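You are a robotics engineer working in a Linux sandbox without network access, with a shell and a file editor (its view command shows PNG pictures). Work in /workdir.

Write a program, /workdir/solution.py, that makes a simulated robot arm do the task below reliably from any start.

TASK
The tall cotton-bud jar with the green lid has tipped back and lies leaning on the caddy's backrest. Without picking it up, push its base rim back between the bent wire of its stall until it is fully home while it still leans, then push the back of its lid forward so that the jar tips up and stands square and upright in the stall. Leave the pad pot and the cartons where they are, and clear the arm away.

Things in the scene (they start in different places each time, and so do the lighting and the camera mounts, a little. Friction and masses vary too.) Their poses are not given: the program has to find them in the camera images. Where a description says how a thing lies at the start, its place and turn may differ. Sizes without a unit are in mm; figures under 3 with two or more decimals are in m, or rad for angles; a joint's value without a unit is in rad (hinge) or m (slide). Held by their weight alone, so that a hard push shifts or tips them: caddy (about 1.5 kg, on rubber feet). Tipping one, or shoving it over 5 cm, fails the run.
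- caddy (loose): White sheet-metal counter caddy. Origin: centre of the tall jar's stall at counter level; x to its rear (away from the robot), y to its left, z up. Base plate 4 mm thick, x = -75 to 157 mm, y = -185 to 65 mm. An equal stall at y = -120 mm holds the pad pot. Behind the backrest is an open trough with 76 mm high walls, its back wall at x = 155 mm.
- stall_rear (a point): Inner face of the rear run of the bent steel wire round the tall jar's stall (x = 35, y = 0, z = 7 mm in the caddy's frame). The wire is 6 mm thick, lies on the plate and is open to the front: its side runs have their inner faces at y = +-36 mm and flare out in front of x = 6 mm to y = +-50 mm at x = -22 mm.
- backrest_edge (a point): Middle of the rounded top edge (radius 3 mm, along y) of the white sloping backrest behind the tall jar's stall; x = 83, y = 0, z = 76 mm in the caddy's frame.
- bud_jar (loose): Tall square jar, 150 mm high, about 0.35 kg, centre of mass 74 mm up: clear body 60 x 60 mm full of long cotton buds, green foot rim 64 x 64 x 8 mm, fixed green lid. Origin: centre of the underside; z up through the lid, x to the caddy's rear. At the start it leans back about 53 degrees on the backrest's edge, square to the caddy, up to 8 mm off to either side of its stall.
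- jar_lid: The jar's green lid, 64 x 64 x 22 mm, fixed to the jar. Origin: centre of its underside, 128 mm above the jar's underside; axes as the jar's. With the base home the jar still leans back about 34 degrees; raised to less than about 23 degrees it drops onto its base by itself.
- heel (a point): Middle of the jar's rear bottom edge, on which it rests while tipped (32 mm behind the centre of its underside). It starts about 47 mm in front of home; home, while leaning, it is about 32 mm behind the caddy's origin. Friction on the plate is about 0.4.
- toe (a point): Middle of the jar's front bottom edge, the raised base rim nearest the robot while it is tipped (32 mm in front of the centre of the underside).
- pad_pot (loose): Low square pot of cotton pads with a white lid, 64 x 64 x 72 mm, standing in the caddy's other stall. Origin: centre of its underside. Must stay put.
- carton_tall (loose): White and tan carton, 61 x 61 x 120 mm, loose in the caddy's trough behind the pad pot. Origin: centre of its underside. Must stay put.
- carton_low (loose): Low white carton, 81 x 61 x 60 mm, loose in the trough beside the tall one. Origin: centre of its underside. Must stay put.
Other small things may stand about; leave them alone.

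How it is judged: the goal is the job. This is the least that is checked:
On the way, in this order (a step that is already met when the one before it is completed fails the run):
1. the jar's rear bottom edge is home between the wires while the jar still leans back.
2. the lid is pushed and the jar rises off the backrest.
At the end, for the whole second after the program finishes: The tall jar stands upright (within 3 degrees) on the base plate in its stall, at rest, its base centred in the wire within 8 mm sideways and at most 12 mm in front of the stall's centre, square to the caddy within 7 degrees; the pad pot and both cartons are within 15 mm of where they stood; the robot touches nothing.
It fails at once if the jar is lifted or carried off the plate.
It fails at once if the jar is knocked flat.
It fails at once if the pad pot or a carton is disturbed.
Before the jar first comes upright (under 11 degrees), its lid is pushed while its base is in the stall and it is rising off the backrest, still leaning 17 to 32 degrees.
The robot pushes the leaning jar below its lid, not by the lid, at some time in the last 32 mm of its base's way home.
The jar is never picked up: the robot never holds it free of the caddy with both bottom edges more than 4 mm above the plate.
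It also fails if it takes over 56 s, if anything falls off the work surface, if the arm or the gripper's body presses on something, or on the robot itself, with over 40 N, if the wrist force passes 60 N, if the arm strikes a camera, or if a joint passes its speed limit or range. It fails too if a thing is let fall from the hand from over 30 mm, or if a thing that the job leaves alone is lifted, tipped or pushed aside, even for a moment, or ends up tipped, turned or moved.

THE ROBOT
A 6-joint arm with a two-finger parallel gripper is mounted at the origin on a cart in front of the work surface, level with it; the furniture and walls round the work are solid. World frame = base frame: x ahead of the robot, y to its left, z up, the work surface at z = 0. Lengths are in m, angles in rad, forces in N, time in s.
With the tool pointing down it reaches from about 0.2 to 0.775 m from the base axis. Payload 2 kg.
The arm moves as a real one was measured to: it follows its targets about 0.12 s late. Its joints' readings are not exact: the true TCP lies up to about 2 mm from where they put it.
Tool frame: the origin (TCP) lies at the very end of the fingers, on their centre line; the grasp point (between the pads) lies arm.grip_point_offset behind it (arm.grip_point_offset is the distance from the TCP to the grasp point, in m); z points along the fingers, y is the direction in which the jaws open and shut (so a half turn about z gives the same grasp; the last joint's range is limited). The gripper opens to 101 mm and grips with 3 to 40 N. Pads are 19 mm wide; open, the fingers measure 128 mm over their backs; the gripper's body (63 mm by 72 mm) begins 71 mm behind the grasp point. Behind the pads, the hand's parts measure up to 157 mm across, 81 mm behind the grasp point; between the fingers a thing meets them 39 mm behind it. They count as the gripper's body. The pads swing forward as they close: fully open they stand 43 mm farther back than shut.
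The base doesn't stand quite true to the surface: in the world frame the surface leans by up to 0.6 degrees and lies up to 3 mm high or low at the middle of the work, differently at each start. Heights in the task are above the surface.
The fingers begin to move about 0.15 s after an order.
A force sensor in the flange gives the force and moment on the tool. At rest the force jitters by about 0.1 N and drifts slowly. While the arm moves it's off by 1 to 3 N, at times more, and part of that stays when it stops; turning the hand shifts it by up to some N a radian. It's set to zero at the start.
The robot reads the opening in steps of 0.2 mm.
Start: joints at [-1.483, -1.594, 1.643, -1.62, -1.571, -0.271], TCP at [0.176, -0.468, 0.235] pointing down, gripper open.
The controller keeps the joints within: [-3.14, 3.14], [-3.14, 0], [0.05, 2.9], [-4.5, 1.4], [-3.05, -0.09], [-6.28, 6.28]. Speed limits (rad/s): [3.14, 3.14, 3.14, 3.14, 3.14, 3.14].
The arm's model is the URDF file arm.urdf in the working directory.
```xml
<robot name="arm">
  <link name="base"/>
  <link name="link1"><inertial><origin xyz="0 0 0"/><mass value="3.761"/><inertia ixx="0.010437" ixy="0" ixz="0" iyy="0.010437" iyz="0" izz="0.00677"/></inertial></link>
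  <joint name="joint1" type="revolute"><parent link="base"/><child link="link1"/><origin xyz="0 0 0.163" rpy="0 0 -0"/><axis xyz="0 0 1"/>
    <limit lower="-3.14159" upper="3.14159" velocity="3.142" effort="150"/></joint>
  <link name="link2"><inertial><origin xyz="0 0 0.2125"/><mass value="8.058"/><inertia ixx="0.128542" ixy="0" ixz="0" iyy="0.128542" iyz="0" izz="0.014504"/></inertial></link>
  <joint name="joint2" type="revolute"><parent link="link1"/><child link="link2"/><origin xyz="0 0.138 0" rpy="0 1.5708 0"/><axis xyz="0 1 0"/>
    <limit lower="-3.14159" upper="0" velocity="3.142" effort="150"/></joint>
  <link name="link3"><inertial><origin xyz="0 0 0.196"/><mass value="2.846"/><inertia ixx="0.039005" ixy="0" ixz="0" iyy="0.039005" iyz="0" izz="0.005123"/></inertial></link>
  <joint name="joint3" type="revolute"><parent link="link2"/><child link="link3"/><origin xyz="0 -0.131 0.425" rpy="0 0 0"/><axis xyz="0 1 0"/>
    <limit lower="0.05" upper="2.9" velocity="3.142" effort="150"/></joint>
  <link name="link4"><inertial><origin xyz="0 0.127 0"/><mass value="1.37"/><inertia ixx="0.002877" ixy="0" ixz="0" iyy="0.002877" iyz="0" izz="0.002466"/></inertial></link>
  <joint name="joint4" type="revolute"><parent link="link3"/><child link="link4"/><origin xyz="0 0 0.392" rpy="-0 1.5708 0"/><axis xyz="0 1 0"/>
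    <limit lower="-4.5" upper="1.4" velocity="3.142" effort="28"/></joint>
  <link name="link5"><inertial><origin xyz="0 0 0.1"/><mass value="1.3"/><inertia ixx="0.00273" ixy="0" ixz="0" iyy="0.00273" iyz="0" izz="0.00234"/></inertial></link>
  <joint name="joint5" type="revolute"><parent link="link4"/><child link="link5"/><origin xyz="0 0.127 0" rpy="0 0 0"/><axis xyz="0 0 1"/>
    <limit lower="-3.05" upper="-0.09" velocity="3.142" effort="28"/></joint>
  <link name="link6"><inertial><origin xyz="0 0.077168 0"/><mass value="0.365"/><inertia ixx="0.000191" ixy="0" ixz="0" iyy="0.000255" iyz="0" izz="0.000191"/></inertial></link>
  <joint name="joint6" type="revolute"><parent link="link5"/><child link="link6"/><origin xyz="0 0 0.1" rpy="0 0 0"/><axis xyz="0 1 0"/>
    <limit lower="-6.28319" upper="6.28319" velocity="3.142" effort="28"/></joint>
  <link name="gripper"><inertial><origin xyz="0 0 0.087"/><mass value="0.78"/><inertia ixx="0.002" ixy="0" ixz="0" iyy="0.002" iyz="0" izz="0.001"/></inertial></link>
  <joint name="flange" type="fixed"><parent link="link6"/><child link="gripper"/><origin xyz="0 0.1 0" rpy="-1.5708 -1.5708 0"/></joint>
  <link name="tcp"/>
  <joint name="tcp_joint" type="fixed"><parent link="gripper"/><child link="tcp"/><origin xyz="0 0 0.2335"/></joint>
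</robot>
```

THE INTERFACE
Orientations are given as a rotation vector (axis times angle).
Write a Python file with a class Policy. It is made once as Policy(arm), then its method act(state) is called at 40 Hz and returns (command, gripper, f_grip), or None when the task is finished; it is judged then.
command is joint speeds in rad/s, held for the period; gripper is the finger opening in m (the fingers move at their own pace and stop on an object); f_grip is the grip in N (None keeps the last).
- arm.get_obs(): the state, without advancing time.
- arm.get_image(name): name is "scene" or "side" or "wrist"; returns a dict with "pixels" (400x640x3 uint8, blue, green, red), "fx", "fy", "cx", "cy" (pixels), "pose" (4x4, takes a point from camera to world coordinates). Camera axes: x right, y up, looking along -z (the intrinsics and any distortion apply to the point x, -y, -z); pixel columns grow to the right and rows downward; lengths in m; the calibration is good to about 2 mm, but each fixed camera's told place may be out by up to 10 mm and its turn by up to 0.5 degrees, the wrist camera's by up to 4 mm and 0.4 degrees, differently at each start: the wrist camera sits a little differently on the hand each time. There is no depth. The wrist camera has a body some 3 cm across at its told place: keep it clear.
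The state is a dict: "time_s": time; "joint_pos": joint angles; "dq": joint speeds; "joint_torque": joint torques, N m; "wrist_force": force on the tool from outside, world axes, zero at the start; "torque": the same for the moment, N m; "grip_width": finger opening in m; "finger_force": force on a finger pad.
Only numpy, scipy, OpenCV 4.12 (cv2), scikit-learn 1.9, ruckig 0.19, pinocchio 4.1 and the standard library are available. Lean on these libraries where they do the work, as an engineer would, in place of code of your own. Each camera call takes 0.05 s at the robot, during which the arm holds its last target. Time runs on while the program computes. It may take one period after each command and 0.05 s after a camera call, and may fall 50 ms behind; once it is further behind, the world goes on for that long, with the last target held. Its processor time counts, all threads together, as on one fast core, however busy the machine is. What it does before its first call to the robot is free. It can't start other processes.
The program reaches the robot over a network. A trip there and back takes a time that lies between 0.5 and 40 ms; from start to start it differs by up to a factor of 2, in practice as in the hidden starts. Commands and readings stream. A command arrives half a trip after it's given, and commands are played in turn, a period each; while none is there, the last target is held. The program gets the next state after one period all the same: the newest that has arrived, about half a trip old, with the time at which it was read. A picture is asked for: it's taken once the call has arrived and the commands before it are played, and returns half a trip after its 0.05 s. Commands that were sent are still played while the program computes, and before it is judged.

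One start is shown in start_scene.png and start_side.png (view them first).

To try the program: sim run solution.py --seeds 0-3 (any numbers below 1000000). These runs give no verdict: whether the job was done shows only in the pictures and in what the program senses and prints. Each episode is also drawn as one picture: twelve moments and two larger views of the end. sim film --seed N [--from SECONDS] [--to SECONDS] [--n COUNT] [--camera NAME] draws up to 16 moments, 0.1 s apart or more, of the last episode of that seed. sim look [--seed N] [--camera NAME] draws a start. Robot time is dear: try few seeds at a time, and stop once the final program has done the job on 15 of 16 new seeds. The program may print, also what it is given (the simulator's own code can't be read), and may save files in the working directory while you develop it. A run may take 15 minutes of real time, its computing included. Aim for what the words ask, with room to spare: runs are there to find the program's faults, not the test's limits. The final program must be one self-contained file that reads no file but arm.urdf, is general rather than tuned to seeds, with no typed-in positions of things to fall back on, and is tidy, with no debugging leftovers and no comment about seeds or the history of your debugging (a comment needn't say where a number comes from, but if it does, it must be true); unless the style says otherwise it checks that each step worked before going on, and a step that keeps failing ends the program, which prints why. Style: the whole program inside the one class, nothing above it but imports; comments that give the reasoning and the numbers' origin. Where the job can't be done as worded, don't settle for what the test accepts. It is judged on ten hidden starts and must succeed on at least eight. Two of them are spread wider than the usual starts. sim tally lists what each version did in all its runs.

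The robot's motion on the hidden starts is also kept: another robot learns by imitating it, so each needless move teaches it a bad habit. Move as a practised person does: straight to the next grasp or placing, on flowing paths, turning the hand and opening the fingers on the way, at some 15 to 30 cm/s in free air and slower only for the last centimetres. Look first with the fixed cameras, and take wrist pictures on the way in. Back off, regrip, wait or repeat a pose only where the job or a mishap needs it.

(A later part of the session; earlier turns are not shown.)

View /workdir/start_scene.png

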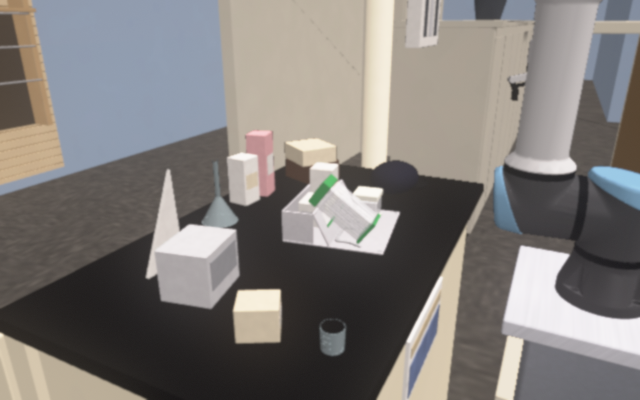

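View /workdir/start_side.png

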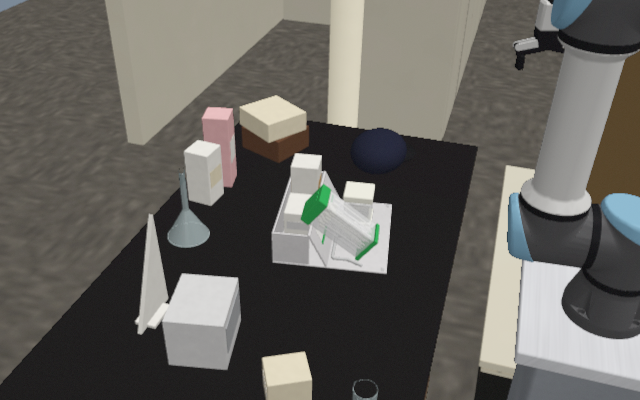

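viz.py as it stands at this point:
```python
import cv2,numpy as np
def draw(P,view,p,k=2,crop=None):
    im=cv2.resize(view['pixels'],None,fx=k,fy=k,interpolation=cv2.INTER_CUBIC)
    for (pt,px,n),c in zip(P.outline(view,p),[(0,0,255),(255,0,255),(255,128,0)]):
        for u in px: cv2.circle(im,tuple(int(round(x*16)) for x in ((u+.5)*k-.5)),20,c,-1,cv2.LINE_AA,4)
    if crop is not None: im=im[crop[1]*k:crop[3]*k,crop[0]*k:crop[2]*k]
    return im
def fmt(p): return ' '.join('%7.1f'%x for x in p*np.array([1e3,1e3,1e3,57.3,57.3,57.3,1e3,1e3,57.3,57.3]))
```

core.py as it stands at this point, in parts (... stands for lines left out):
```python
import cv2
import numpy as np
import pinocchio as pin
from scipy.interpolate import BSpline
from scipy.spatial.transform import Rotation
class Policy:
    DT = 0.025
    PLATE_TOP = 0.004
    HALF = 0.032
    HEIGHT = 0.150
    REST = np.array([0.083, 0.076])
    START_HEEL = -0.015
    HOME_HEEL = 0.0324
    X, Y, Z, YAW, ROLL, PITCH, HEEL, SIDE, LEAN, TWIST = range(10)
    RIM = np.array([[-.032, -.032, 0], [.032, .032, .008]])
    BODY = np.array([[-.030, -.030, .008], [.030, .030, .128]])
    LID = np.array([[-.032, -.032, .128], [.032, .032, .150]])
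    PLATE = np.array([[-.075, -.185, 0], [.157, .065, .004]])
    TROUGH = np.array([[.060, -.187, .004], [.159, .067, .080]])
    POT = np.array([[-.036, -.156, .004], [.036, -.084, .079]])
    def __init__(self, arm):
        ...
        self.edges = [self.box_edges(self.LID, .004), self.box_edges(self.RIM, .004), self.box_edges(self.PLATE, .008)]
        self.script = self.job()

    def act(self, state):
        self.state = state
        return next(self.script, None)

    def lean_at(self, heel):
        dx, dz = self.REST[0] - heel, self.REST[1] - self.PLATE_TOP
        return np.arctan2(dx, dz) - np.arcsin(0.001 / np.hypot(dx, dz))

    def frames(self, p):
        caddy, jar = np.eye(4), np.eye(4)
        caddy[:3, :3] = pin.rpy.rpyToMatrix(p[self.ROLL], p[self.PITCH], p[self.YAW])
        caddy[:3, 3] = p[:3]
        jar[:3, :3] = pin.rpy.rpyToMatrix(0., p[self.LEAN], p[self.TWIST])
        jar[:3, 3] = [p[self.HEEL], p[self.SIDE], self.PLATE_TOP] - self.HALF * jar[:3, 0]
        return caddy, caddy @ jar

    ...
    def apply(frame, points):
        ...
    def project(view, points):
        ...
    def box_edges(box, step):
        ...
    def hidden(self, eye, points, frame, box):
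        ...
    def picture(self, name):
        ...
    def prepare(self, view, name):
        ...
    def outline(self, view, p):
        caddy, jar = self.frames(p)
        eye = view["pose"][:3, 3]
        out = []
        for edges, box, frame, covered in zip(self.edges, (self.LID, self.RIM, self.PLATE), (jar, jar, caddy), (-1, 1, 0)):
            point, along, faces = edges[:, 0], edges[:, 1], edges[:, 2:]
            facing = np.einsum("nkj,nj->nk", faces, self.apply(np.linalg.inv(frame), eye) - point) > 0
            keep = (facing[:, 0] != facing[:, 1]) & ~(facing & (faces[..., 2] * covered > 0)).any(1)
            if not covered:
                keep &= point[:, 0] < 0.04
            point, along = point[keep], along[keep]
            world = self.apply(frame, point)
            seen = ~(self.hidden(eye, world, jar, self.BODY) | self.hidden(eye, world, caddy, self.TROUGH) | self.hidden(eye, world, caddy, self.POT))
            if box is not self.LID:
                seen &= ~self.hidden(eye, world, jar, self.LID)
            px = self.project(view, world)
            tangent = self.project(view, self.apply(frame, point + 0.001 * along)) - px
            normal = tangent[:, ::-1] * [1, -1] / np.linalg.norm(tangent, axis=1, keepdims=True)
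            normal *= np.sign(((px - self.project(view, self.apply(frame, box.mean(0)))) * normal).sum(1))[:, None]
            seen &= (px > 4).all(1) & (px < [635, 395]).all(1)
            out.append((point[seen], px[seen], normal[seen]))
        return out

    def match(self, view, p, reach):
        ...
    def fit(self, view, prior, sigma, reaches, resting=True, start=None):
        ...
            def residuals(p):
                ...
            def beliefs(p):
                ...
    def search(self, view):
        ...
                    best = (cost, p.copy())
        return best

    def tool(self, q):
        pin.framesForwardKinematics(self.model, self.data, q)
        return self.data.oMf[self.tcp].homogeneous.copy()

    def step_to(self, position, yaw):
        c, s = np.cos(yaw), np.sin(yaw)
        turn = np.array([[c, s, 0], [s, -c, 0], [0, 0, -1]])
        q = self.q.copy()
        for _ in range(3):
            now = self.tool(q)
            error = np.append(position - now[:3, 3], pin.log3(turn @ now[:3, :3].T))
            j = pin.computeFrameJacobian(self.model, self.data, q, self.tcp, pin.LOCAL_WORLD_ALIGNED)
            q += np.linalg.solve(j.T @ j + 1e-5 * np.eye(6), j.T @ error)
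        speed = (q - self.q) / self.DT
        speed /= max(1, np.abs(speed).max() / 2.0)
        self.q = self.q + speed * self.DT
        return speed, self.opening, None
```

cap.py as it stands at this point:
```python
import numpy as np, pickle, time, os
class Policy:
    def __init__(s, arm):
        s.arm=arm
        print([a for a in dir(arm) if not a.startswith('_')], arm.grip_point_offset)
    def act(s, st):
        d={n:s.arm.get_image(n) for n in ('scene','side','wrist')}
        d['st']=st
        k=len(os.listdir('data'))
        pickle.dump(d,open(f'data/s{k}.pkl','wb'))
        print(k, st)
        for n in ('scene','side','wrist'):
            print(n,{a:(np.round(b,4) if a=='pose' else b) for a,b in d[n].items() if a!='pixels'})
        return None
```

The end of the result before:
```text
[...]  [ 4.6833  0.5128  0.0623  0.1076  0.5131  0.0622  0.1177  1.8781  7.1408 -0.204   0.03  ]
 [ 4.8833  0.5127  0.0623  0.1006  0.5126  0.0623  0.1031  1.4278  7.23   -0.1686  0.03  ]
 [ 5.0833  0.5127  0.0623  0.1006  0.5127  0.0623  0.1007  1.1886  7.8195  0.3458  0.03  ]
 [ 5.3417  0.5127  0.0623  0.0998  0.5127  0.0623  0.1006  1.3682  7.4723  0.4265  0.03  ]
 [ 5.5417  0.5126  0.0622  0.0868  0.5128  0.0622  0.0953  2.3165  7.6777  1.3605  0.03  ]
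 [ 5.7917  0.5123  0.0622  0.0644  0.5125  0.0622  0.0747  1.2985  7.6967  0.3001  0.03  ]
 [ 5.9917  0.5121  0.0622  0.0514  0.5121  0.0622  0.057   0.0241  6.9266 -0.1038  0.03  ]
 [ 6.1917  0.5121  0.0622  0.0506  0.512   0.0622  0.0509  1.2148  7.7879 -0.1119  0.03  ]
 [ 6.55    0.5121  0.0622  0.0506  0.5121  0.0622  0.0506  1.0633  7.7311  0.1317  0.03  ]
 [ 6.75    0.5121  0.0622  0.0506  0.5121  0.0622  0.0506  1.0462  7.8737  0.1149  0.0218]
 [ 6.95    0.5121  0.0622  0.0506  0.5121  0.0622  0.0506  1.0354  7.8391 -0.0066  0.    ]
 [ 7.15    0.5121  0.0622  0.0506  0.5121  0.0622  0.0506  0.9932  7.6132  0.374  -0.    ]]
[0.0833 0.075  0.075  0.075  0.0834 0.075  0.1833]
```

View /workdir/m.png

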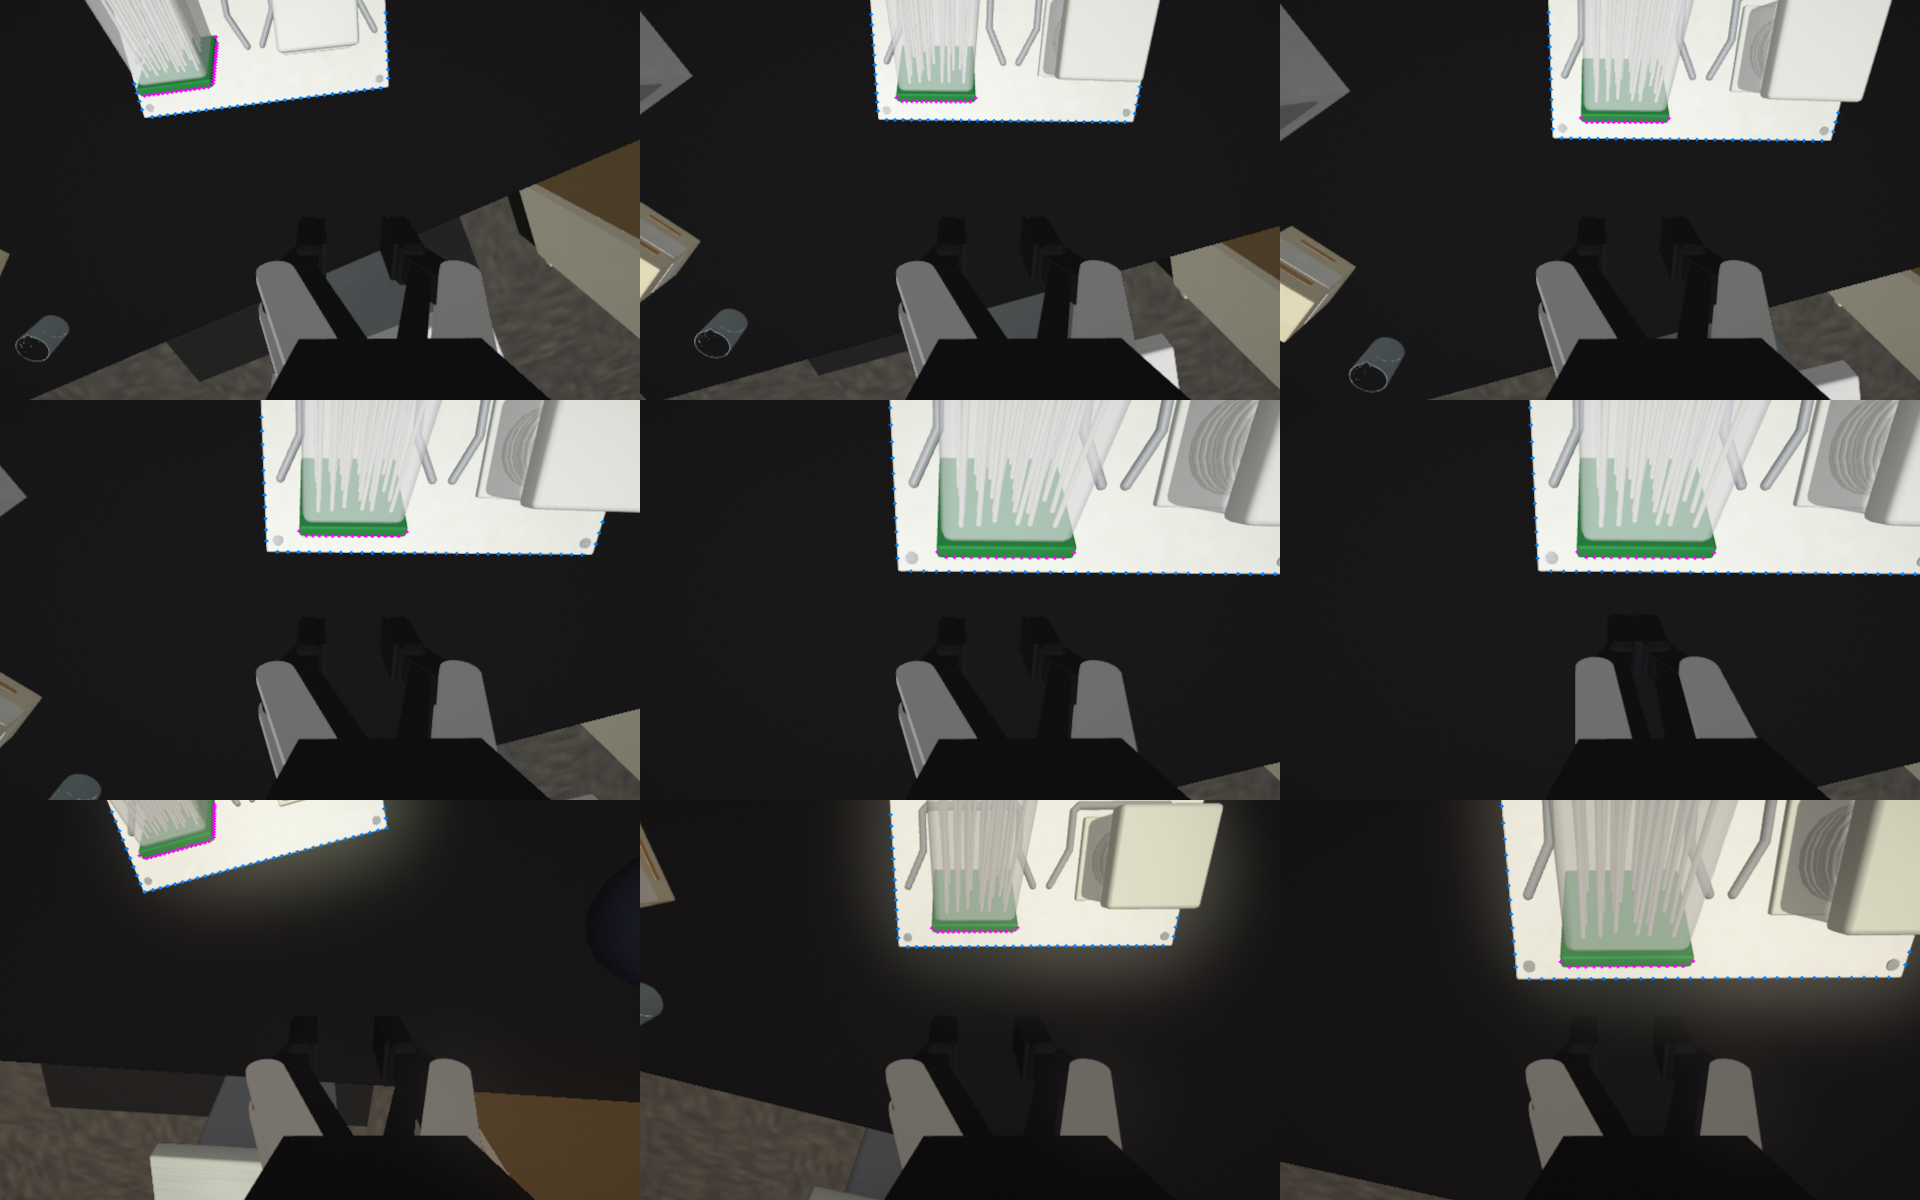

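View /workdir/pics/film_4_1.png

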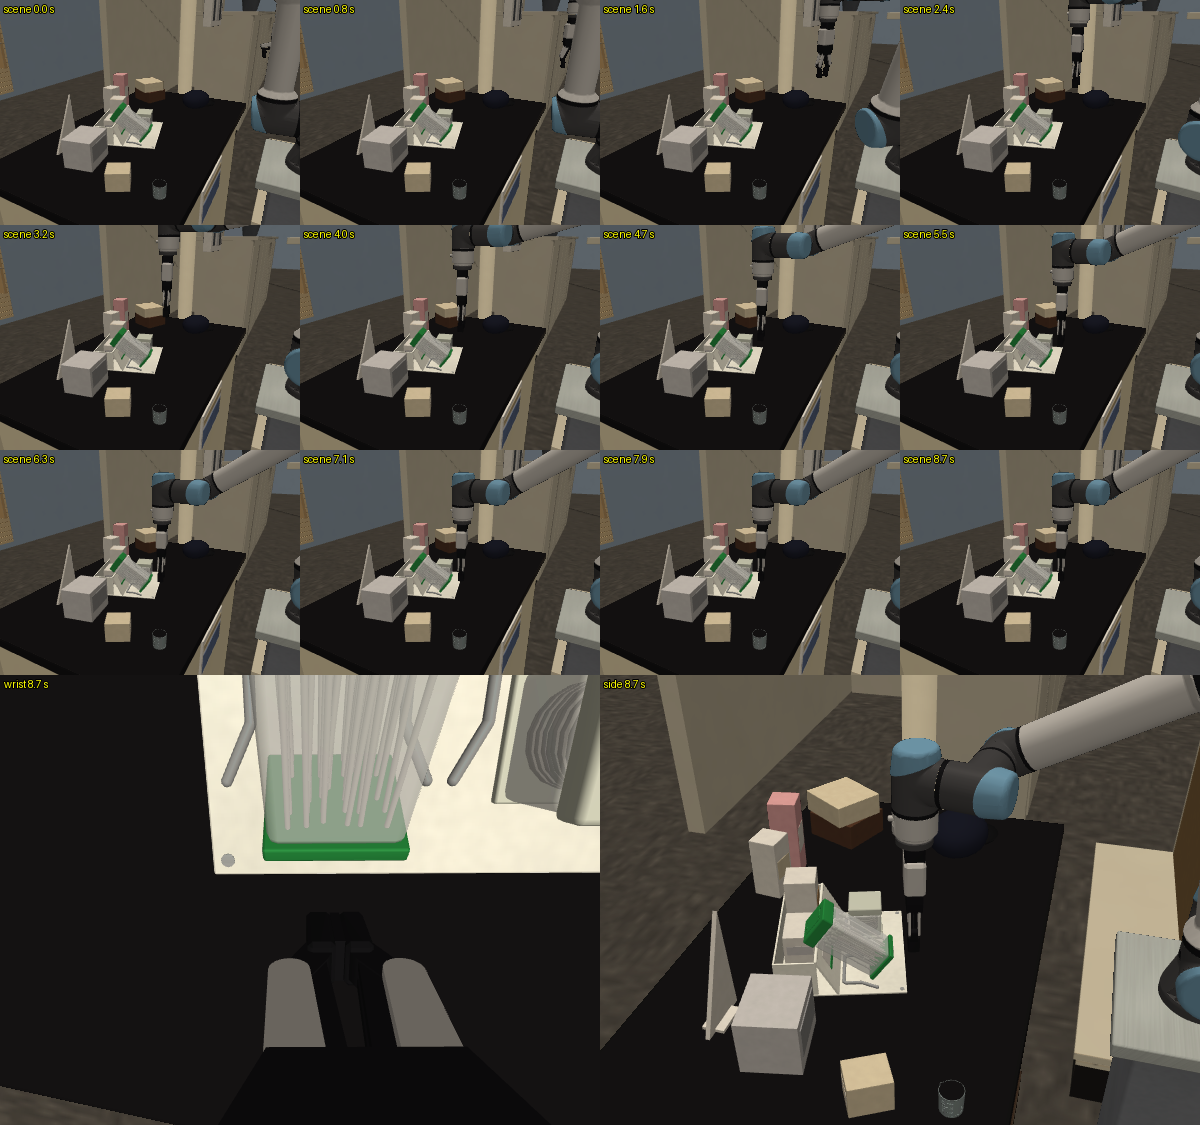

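```bash
cd /workdir; cat > solution.py <<'E'
import cv2
import numpy as np
import pinocchio as pin
from scipy.interpolate import BSpline


class Policy:
    DT = 0.025
    PLATE_TOP = 0.004
    WIDTH = 0.064
    HEIGHT = 0.150
    REST = np.array([0.083, 0.076])
    START_HEEL = -0.015
    HOME_HEEL = 0.032
    X, Y, Z, YAW, ROLL, PITCH, HEEL, SIDE, LEAN, TWIST = range(10)
    RIM = np.array([[-.032, -.032, 0], [.032, .032, .008]])
    BODY = np.array([[-.030, -.030, .008], [.030, .030, .128]])
    LID = np.array([[-.032, -.032, .128], [.032, .032, .150]])
    PLATE = np.array([[-.075, -.185, 0], [.157, .065, .004]])
    TROUGH = np.array([[.060, -.187, .004], [.159, .067, .080]])
    POT = np.array([[-.036, -.156, .004], [.036, -.084, .079]])
    OPENING = 0.024
    PAD = 0.0095
    OVERLAP = 0.013
    GAP = 0.014
    FAST, SLOW, CREEP, ACCEL = 0.28, 0.03, 0.008, 0.6

    def __init__(self, arm):
        self.arm = arm
        cv2.setNumThreads(1)
        self.model = pin.buildModelFromUrdf("arm.urdf")
        self.data = self.model.createData()
        self.tcp = self.model.getFrameId("tcp")
        self.edges = [self.box_edges(self.LID, .004), self.box_edges(self.RIM, .002), self.box_edges(self.PLATE, .006)]
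        self.script = self.job()

    def act(self, state):
        self.state = state
        return next(self.script, None)

    def job(self):
        self.q = np.array(self.state["joint_pos"])
        tool = self.tool(self.q)
        self.pose = np.append(tool[:3, 3], np.arctan2(tool[1, 0], tool[0, 0]))
        self.velocity = np.zeros(4)
        view = self.picture("side")
        cost, p = self.search(view)
        self.scene, seen = self.fit(view, p, np.array([.03, .03, .002, .3, .01, .01, .003, .006, .05, .01]), (8, 6, 4, 3, 3))
        x, y, z = self.toe_spot(self.scene[self.HEEL], self.scene[self.SIDE])
        yield from self.glide([(x - .07, y - .03, z + .17), (x - .045, y, z + .06)], 0.12)
        self.scene, seen = self.fit(self.picture("wrist"), self.scene, np.array([.03, .03, .005, .1, .01, .01, .003, .006, .05, .01]), (36, 24, 16, 10, 6, 4, 3))
        x, y, z = self.toe_spot(self.scene[self.HEEL], self.scene[self.SIDE])
        yield from self.glide([(x - .034, y, z), (x - self.GAP, y, z)], self.SLOW)
        yield from self.push_base()
        p = self.scene.copy()
        p[self.HEEL], p[self.SIDE], p[self.LEAN] = self.HOME_HEEL, 0, self.lean_at(self.HOME_HEEL)
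        self.scene, seen = self.fit(self.picture("wrist"), p, np.array([.003, .003, .001, .02, .003, .003, .01, .006, .1, .03]), (24, 16, 10, 6, 4, 3))
        x, y, z = self.local()
        lx, ly, lz = self.lid_spot(self.scene[self.LEAN])
        yield from self.glide([(x - .02, y, z + .02), (x + .01, y, .15), (.06, ly, .205), (lx + .035, ly, .19), (lx + .035, ly, lz), (lx + self.GAP, ly, lz)], 0.04)
        leans = np.linspace(self.scene[self.LEAN], np.radians(19), 6)
        yield from self.glide([self.lid_spot(a) for a in leans], 0.04, top=0.04)
        yield from self.glide([(.075, ly, .22), (-.06, ly, .25)], 0)
        p = self.scene.copy()
        p[self.LEAN] = 0
        self.fit(self.picture("side"), p, np.array([.03, .03, .02, .05, .01, .01, .01, .006, .1, .1]), (16, 10, 6, 4, 3), False)
        self.fit(self.picture("wrist"), p, np.array([.003, .003, .001, .02, .003, .003, .01, .006, .01, .1]), (24, 16, 10, 6, 4, 3), False)

    def push_base(self):
        heel, side = self.scene[[self.HEEL, self.SIDE]]
        heels = np.linspace(heel, self.HOME_HEEL + 0.010, 60)
        path = np.array([self.toe_spot(h, np.interp(h, [heel, 0.024], [side, 0])) for h in heels])
        home = self.toe_spot(self.HOME_HEEL, 0)[0]
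        ahead = self.frames(self.scene)[0][:3, 0]
        x = self.local()[0]
        forces = []
        while x < path[-1, 0]:
            x += self.DT * np.interp(x, [home - .010, home - .004], [self.SLOW, self.CREEP])
            yield self.step_to(self.world([x, np.interp(x, path[:, 0], path[:, 1]), np.interp(x, path[:, 0], path[:, 2])]))
            forces.append(-ahead @ self.state["wrist_force"])
            if len(forces) > 16 and np.mean(forces[-2:]) - np.mean(forces[6:16]) > 8:
                break
        self.velocity[:] = 0

    def toe_spot(self, heel, side):
        lean = self.lean_at(heel)
        return np.array([heel - self.WIDTH * np.cos(lean) - self.PAD, side, self.PLATE_TOP + self.WIDTH * np.sin(lean) - self.OVERLAP])

    def lid_spot(self, lean):
        return np.array([self.scene[self.HEEL] + self.HEIGHT * np.sin(lean) + self.PAD, self.scene[self.SIDE], self.PLATE_TOP + self.HEIGHT * np.cos(lean) - self.OVERLAP])

    def world(self, point):
        return np.append(self.apply(self.frames(self.scene)[0], np.asarray(point)), self.scene[self.YAW])

    def local(self):
        return self.apply(np.linalg.inv(self.frames(self.scene)[0]), self.pose[:3])

    def glide(self, points, end_speed, top=FAST):
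        speed = np.linalg.norm(self.velocity[:3])
        controls = [self.pose] + ([self.pose + 0.15 * self.velocity] if speed > 0 else []) + [self.world(p) for p in points]
        degree = min(3, len(controls) - 1)
        knots = np.r_[np.zeros(degree), np.linspace(0, 1, len(controls) - degree + 1), np.ones(degree)]
        curve = BSpline(knots, np.array(controls), degree)
        u = np.linspace(0, 1, 300)
        d1, d2 = curve(u, 1)[:, :3], curve(u, 2)[:, :3]
        bend = np.linalg.norm(np.cross(d1, d2), axis=1) / np.linalg.norm(d1, axis=1) ** 3
        ds = np.linalg.norm(np.diff(curve(u)[:, :3], axis=0), axis=1)
        s = np.r_[0, np.cumsum(ds)] * 2 * self.ACCEL
        cap = np.minimum(top ** 2, self.ACCEL / (bend + 1e-9))
        cap[0], cap[-1] = speed ** 2, end_speed ** 2
        v = np.sqrt(np.maximum(np.minimum(np.minimum.accumulate(cap - s) + s, np.minimum.accumulate((cap + s)[::-1])[::-1] - s), 0))
        t = np.r_[0, np.cumsum(2 * ds / (v[:-1] + v[1:]))]
        for now in np.linspace(0, t[-1], int(np.ceil(t[-1] / self.DT)) + 1)[1:]:
            yield self.step_to(curve(np.interp(now, t, u)))
        if not end_speed:
            self.velocity[:] = 0

E
python3 - <<'E'
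s=open('core.py').read()
s=s[s.index('    def lean_at'):]
s=s.replace('self.HALF *','self.WIDTH / 2 *')
s=s.replace(" & ~(facing & (faces[..., 2] * covered > 0)).any(1)","")
s=s.replace("def step_to(self, position, yaw):\n","def step_to(self, pose):\n        self.velocity, self.pose = (pose - self.pose) / self.DT, pose\n        position, yaw = pose[:3], pose[3]\n").replace('self.opening','self.OPENING')
open('solution.py','a').write(s)
E
cat > patch.py <<'E'


import pickle, time, os
_Base = Policy
class Policy(_Base):
    def __init__(s, arm):
        s.L=[]; s.F=[]; s.name='data/r_%d.pkl'%(time.time()*1000%1e9+os.getpid()%7)
        super().__init__(arm)
    def fit(s, view, *a, **k):
        t=time.process_time(); r=super().fit(view,*a,**k)
        s.F.append(({x:view[x] for x in view if x not in('green','grey')},r,s.state['time_s']))
        print('%.2f %-5s'%(s.state['time_s'],view['name']),' '.join('%6.1f'%x for x in r[0]*np.array([1e3,1e3,1e3,57.3,57.3,57.3,1e3,1e3,57.3,57.3])),r[1:],'%dms'%(1e3*(time.process_time()-t)))
        return r
    def act(s, st):
        r=super().act(st)
        s.L.append(np.r_[st['time_s'],s.pose,s.tool(st['joint_pos'])[:3,3],st['wrist_force'],st['torque']])
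        if r is None:
            pickle.dump(dict(L=np.array(s.L),F=s.F,scene=getattr(s,'scene',None)),open(s.name,'wb')); print(s.name)
        return r
E
cat > go.sh <<'E'
cat solution.py patch.py > dev.py; sim run dev.py --seeds $1
E
cat > plot.py <<'E'
import sys,pickle,cv2,numpy as np
from solution import Policy
from viz import *
P=Policy(None)
def chart(t,ys,lo,hi,w=900,h=300,tick=1):
    im=np.full((h,w,3),255,np.uint8)
    X=lambda t_:((t_-t[0])/(t[-1]-t[0])*(w-1)); Y=lambda y:(hi-y)/(hi-lo)*h
    for y in np.arange(np.ceil(lo/tick)*tick,hi,tick):
        cv2.line(im,(0,int(Y(y))),(w,int(Y(y))),(220,)*3);cv2.putText(im,'%g'%y,(0,int(Y(y))),0,.4,(0,0,0))
    for x in np.arange(np.ceil(t[0]*2)/2,t[-1],.5):
        cv2.line(im,(int(X(x)),0),(int(X(x)),h),(220,)*3);cv2.putText(im,'%g'%x,(int(X(x)),h-3),0,.4,(0,0,0))
    for y,c in zip(ys,[(0,0,255),(0,160,0),(255,0,0),(0,0,0)]):
        cv2.polylines(im,[np.c_[X(t),Y(y)].astype(np.int32)],False,c,1,cv2.LINE_AA)
    return im
if __name__=='__main__':
  rows=[];pics=[]
  for f in sys.argv[1:]:
    D=pickle.load(open(f,'rb'));L=D['L'];F=D['F']
    w=[x for x in F if x[0]['name']=='wrist']
    C=P.frames(w[0][1][0])[0]; loc=(L[:,5:8]-C[:3,3])@C[:3,:3]*1e3
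    t1=L[np.argmax((loc[:,2]<50)&(loc[:,0]>-85)),0]
    m=(L[:,0]>t1-.2)&(L[:,0]<t1+3.6)
    f=L[m,8:11]@C[:3,:3]; f-=f[10:20].mean(0)
    sp=np.linalg.norm(np.diff(L[:,5:8],axis=0),axis=1)/np.maximum(np.diff(L[:,0]),1e-3)
    rows.append(np.hstack([chart(L[m,0],[-f[:,0],f[:,1],f[:,2],(loc[m,0]+63)/4],-5,13,tick=2),chart(L[1:,0],[sp*100],0,35,tick=5)]))
    pics.append(np.hstack(([draw(P,v,r[0],1) for v,r,t in F[1:]]+[np.zeros((400,640,3),np.uint8)]*3)[:3]))
  cv2.imwrite('p.png',np.vstack(rows));cv2.imwrite('m.png',np.vstack(pics))
E
cat > clear.py <<'E'
import numpy as np,pickle
from solution import Policy
class A:
    def __init__(s,k): s.D=pickle.load(open(f'data/s{k}.pkl','rb'))
    def get_image(s,n): return s.D[n]
class Q(Policy):
    def fit(s,v,p,*a,**k):
        return super().fit(v,p,*a,**k) if not hasattr(s,'scene') else (p,None)
a=A(0);P=Q(a);st=a.D['st'];i=0
while True:
    r=P.act(st)
    if r is None:break
    if i%4==0: print('%.2f'%(i*.025),(P.local()*1e3).round(),np.linalg.norm(P.velocity[:3]).round(3),np.abs(r[0]).max().round(2))
    i+=1
E
python3 clear.py
```

```text
0.00 [-569. -400.  231.] 0.034 0.05
0.10 [-566. -397.  230.] 0.057 0.09
0.20 [-558. -391.  230.] 0.126 0.19
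0.30 [-545. -380.  229.] 0.188 0.26
0.40 [-528. -366.  229.] 0.247 0.36
0.50 [-507. -348.  227.] 0.28 0.44
0.60 [-486. -330.  226.] 0.28 0.47
0.70 [-464. -312.  224.] 0.28 0.51
0.80 [-443. -294.  223.] 0.28 0.55
0.90 [-422. -276.  221.] 0.28 0.58
1.00 [-401. -258.  218.] 0.28 0.62
1.10 [-379. -240.  216.] 0.28 0.65
1.20 [-358. -221.  213.] 0.28 0.68
1.30 [-337. -203.  210.] 0.28 0.7
1.40 [-316. -185.  207.] 0.28 0.71
1.50 [-295. -167.  203.] 0.28 0.72
1.60 [-274. -149.  199.] 0.28 0.72
1.70 [-253. -131.  194.] 0.28 0.71
1.80 [-232. -114.  188.] 0.28 0.69
1.90 [-211.  -96.  182.] 0.28 0.67
2.00 [-191.  -78.  175.] 0.28 0.64
2.10 [-171.  -60.  166.] 0.28 0.6
2.20 [-152.  -43.  155.] 0.28 0.56
2.30 [-133.  -27.  142.] 0.28 0.5
2.40 [-118.  -13.  127.] 0.232 0.43
2.50 [-110.   -5.  112.] 0.172 0.39
2.60 [-106.   -0.   99.] 0.129 0.33
2.70 [-102.    1.   83.] 0.183 0.48
2.80 [-96.   1.  64.] 0.193 0.48
2.90 [-89.  -0.  50.] 0.138 0.33
3.00 [-81.  -1.  43.] 0.09 0.23
3.10 [-76.  -1.  42.] 0.036 0.09
3.20 [-73.  -1.  42.] 0.03 0.08
3.30 [-70.  -1.  42.] 0.03 0.08
3.40 [-67.  -1.  42.] 0.03 0.08
3.50 [-64.  -1.  42.] 0.03 0.08
3.60 [-61.  -1.  42.] 0.031 0.07
3.70 [-58.  -1.  41.] 0.031 0.08
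3.80 [-55.  -1.  40.] 0.032 0.08
3.90 [-52.  -1.  39.] 0.032 0.08
4.00 [-49.  -1.  38.] 0.032 0.08
4.10 [-46.  -0.  37.] 0.033 0.08
4.20 [-43.  -0.  35.] 0.033 0.08
4.30 [-40.  -0.  34.] 0.034 0.08
4.40 [-37.  -0.  32.] 0.025 0.06
4.50 [-36.  -0.  31.] 0.017 0.04
4.60 [-34.   0.  30.] 0.012 0.03
4.70 [-34.   0.  30.] 0.01 0.02
4.80 [-33.   0.  29.] 0.01 0.02
4.90 [-32.   0.  29.] 0.01 0.02
5.00 [-31.   0.  28.] 0.01 0.02
5.10 [-30.   0.  28.] 0.01 0.02
5.20 [-30.   0.  27.] 0.01 0.02
5.30 [-29.   0.  26.] 0.01 0.02
5.40 [-28.   0.  26.] 0.01 0.02
5.50 [-27.   0.  25.] 0.01 0.03
5.60 [-26.   0.  24.] 0.01 0.03
5.70 [-26.   0.  24.] 0.01 0.03
5.80 [-25.   0.  23.] 0.01 0.03
5.90 [-24.   0.  22.] 0.011 0.03
6.00 [-24.   0.  22.] 0.018 0.04
6.10 [-26.  -0.  26.] 0.067 0.15
6.20 [-31.   0.  35.] 0.127 0.28
6.30 [-33.   0.  51.] 0.187 0.47
6.40 [-30.   0.  74.] 0.247 0.64
6.50 [-23.   0. 100.] 0.28 0.72
6.60 [-12.   0. 126.] 0.28 0.8
6.70 [  2.   0. 150.] 0.28 0.91
6.80 [ 20.   0. 170.] 0.259 0.94
6.90 [ 40.   0. 184.] 0.239 0.93
7.00 [ 63.   0. 193.] 0.249 0.97
7.10 [ 88.   0. 196.] 0.254 0.97
7.20 [112.   0. 193.] 0.226 0.78
7.30 [130.   0. 186.] 0.192 0.5
7.40 [144.   0. 175.] 0.171 0.33
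7.50 [153.   0. 159.] 0.19 0.3
7.60 [157.   0. 141.] 0.182 0.41
7.70 [155.   0. 126.] 0.131 0.43
7.80 [149.   0. 117.] 0.092 0.42
7.90 [142.   0. 114.] 0.062 0.27
8.00 [138.   0. 114.] 0.04 0.17
8.10 [134.   0. 114.] 0.04 0.16
8.20 [130.   0. 115.] 0.04 0.15
8.30 [126.   0. 116.] 0.04 0.12
8.40 [122.   0. 117.] 0.04 0.1
8.50 [119.   0. 119.] 0.04 0.09
8.60 [116.   0. 121.] 0.04 0.1
8.70 [112.   0. 123.] 0.04 0.1
8.80 [109.   0. 125.] 0.04 0.1
8.90 [105.   0. 127.] 0.04 0.1
9.00 [101.   0. 128.] 0.04 0.1
9.10 [ 98.   0. 130.] 0.04 0.11
9.20 [ 94.   0. 131.] 0.04 0.11
9.30 [ 90.   0. 133.] 0.04 0.11
9.40 [ 88.   0. 137.] 0.072 0.13
9.50 [ 84.   0. 147.] 0.132 0.23
9.60 [ 76.   0. 162.] 0.192 0.31
9.70 [ 63.   0. 181.] 0.252 0.43
9.80 [ 44.   0. 201.] 0.279 0.54
9.90 [ 22.   0. 218.] 0.279 0.59
10.00 [ -3.   0. 231.] 0.276 0.61
10.10 [-25.   0. 240.] 0.216 0.49
10.20 [-42.   0. 245.] 0.157 0.36
10.30 [-53.   0. 248.] 0.097 0.23
10.40 [-59.   0. 250.] 0.028 0.07
```

```bash
cd /workdir; sh go.sh 0-1; python3 plot.py $(ls -tr data/r_* | tail -2)
```

View /workdir/p.png

View /workdir/m.png

```text
seed 0: ran (11.79 s)
  peaks (forces smoothed over 0.04 s; joint_speed as a share of its limit): {'wrist_N': 14.55, 'joint_speed': 0.3}
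  printed:
    0.00 side   587.9   11.2   -3.9  -18.9    0.6   -0.5  -15.1    5.2   53.1    0.6 ([(34, 39), (125, 130), (68, 68)],) 8ms
    2.65 wrist  589.9    1.1    2.5  -19.3    0.1   -0.3  -13.2    6.2   52.7    0.2 ([(0, 0), (56, 56), (58, 58)],) 7ms
    5.81 wrist  589.9    0.6    3.1  -19.4    0.4   -0.0   32.0    0.2   35.2    0.0 ([(15, 15), (38, 42), (33, 49)],) 7ms
    10.38 side   594.6  -12.7  -24.5  -19.5    0.1    0.2   34.3   -0.7    0.7    0.2 ([(62, 68), (71, 71), (68, 68)],) 7ms
    10.38 wrist  589.8    2.1    1.5  -19.3    0.3   -0.0   34.1   -0.0   -0.6    0.0 ([(60, 60), (0, 0), (62, 62)],) 7ms
    data/r_213378733.pkl
seed 1: ran (11.71 s)
  peaks (forces smoothed over 0.04 s; joint_speed as a share of its limit): {'wrist_N': 14.47, 'joint_speed': 0.32}
  printed:
    0.00 side   592.9   86.4   -1.9   17.7    0.1    0.7  -13.5   -1.1   53.0    0.0 ([(38, 68), (70, 71), (65, 65)],) 8ms
    2.65 wrist  593.0   92.9   -1.9   18.1   -0.4    0.7  -14.0   -1.8   52.9   -0.0 ([(0, 0), (50, 50), (59, 59)],) 7ms
    5.76 wrist  592.5   93.1   -2.0   18.1   -0.2    0.9   31.9   -0.6   35.0   -0.0 ([(16, 16), (41, 41), (33, 49)],) 7ms
    10.31 side   595.0   77.5  -10.0   17.8   -0.1    0.9   32.8   -1.8    0.1   -0.5 ([(68, 68), (83, 83), (65, 65)],) 8ms
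    10.31 wrist  592.4   92.8   -3.2   18.1   -0.2    0.9   32.9   -0.8   -0.5    0.0 ([(60, 60), (0, 0), (62, 62)],) 7ms
    data/r_213378731.pkl
seed 0 drawn, picture: /workdir/pics/film_6_0.png
seed 1 drawn, picture: /workdir/pics/film_6_1.png
2 run
```

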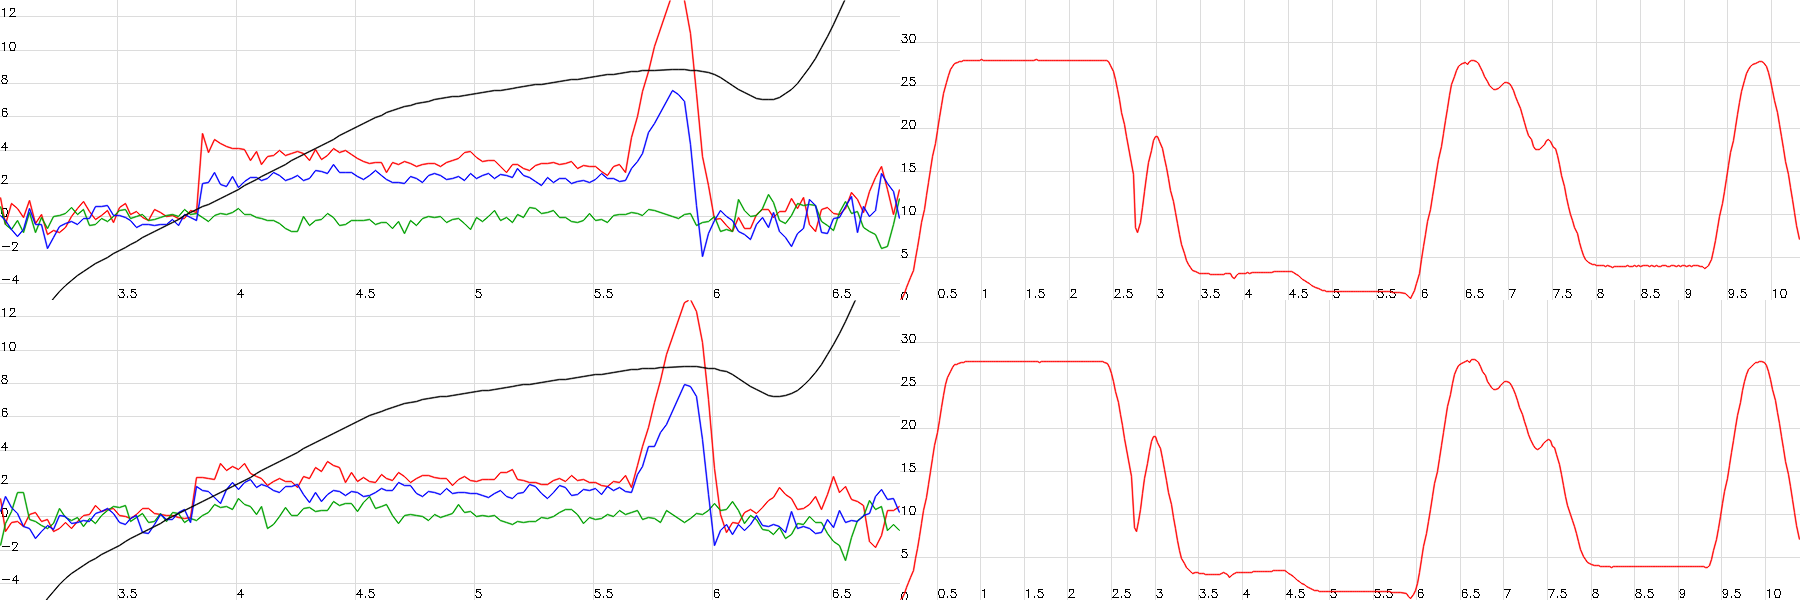

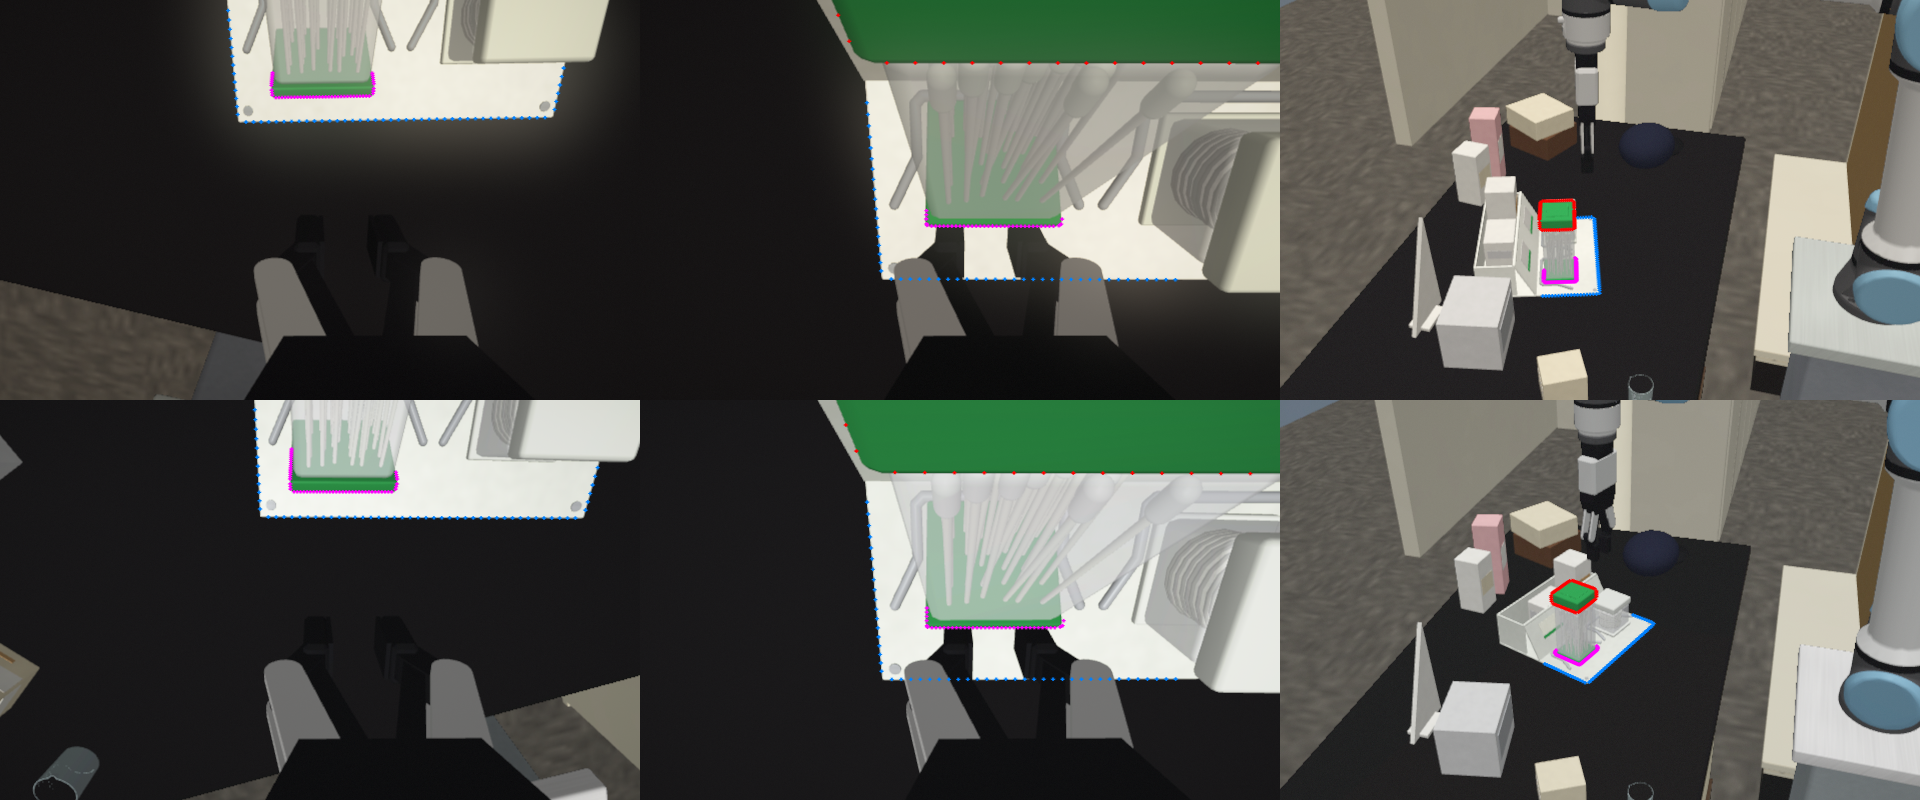

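```bash
cd /workdir; sim film --seed 1 --from 3.6 --to 6.6 --n 12 --camera side; sim film --seed 1 --from 8.3 --to 9.8 --n 16 --camera side
```

```text
picture: /workdir/pics/part_0_1.png
picture: /workdir/pics/part_1_1.png
```

View /workdir/pics/part_0_1.png

View /workdir/pics/part_1_1.png

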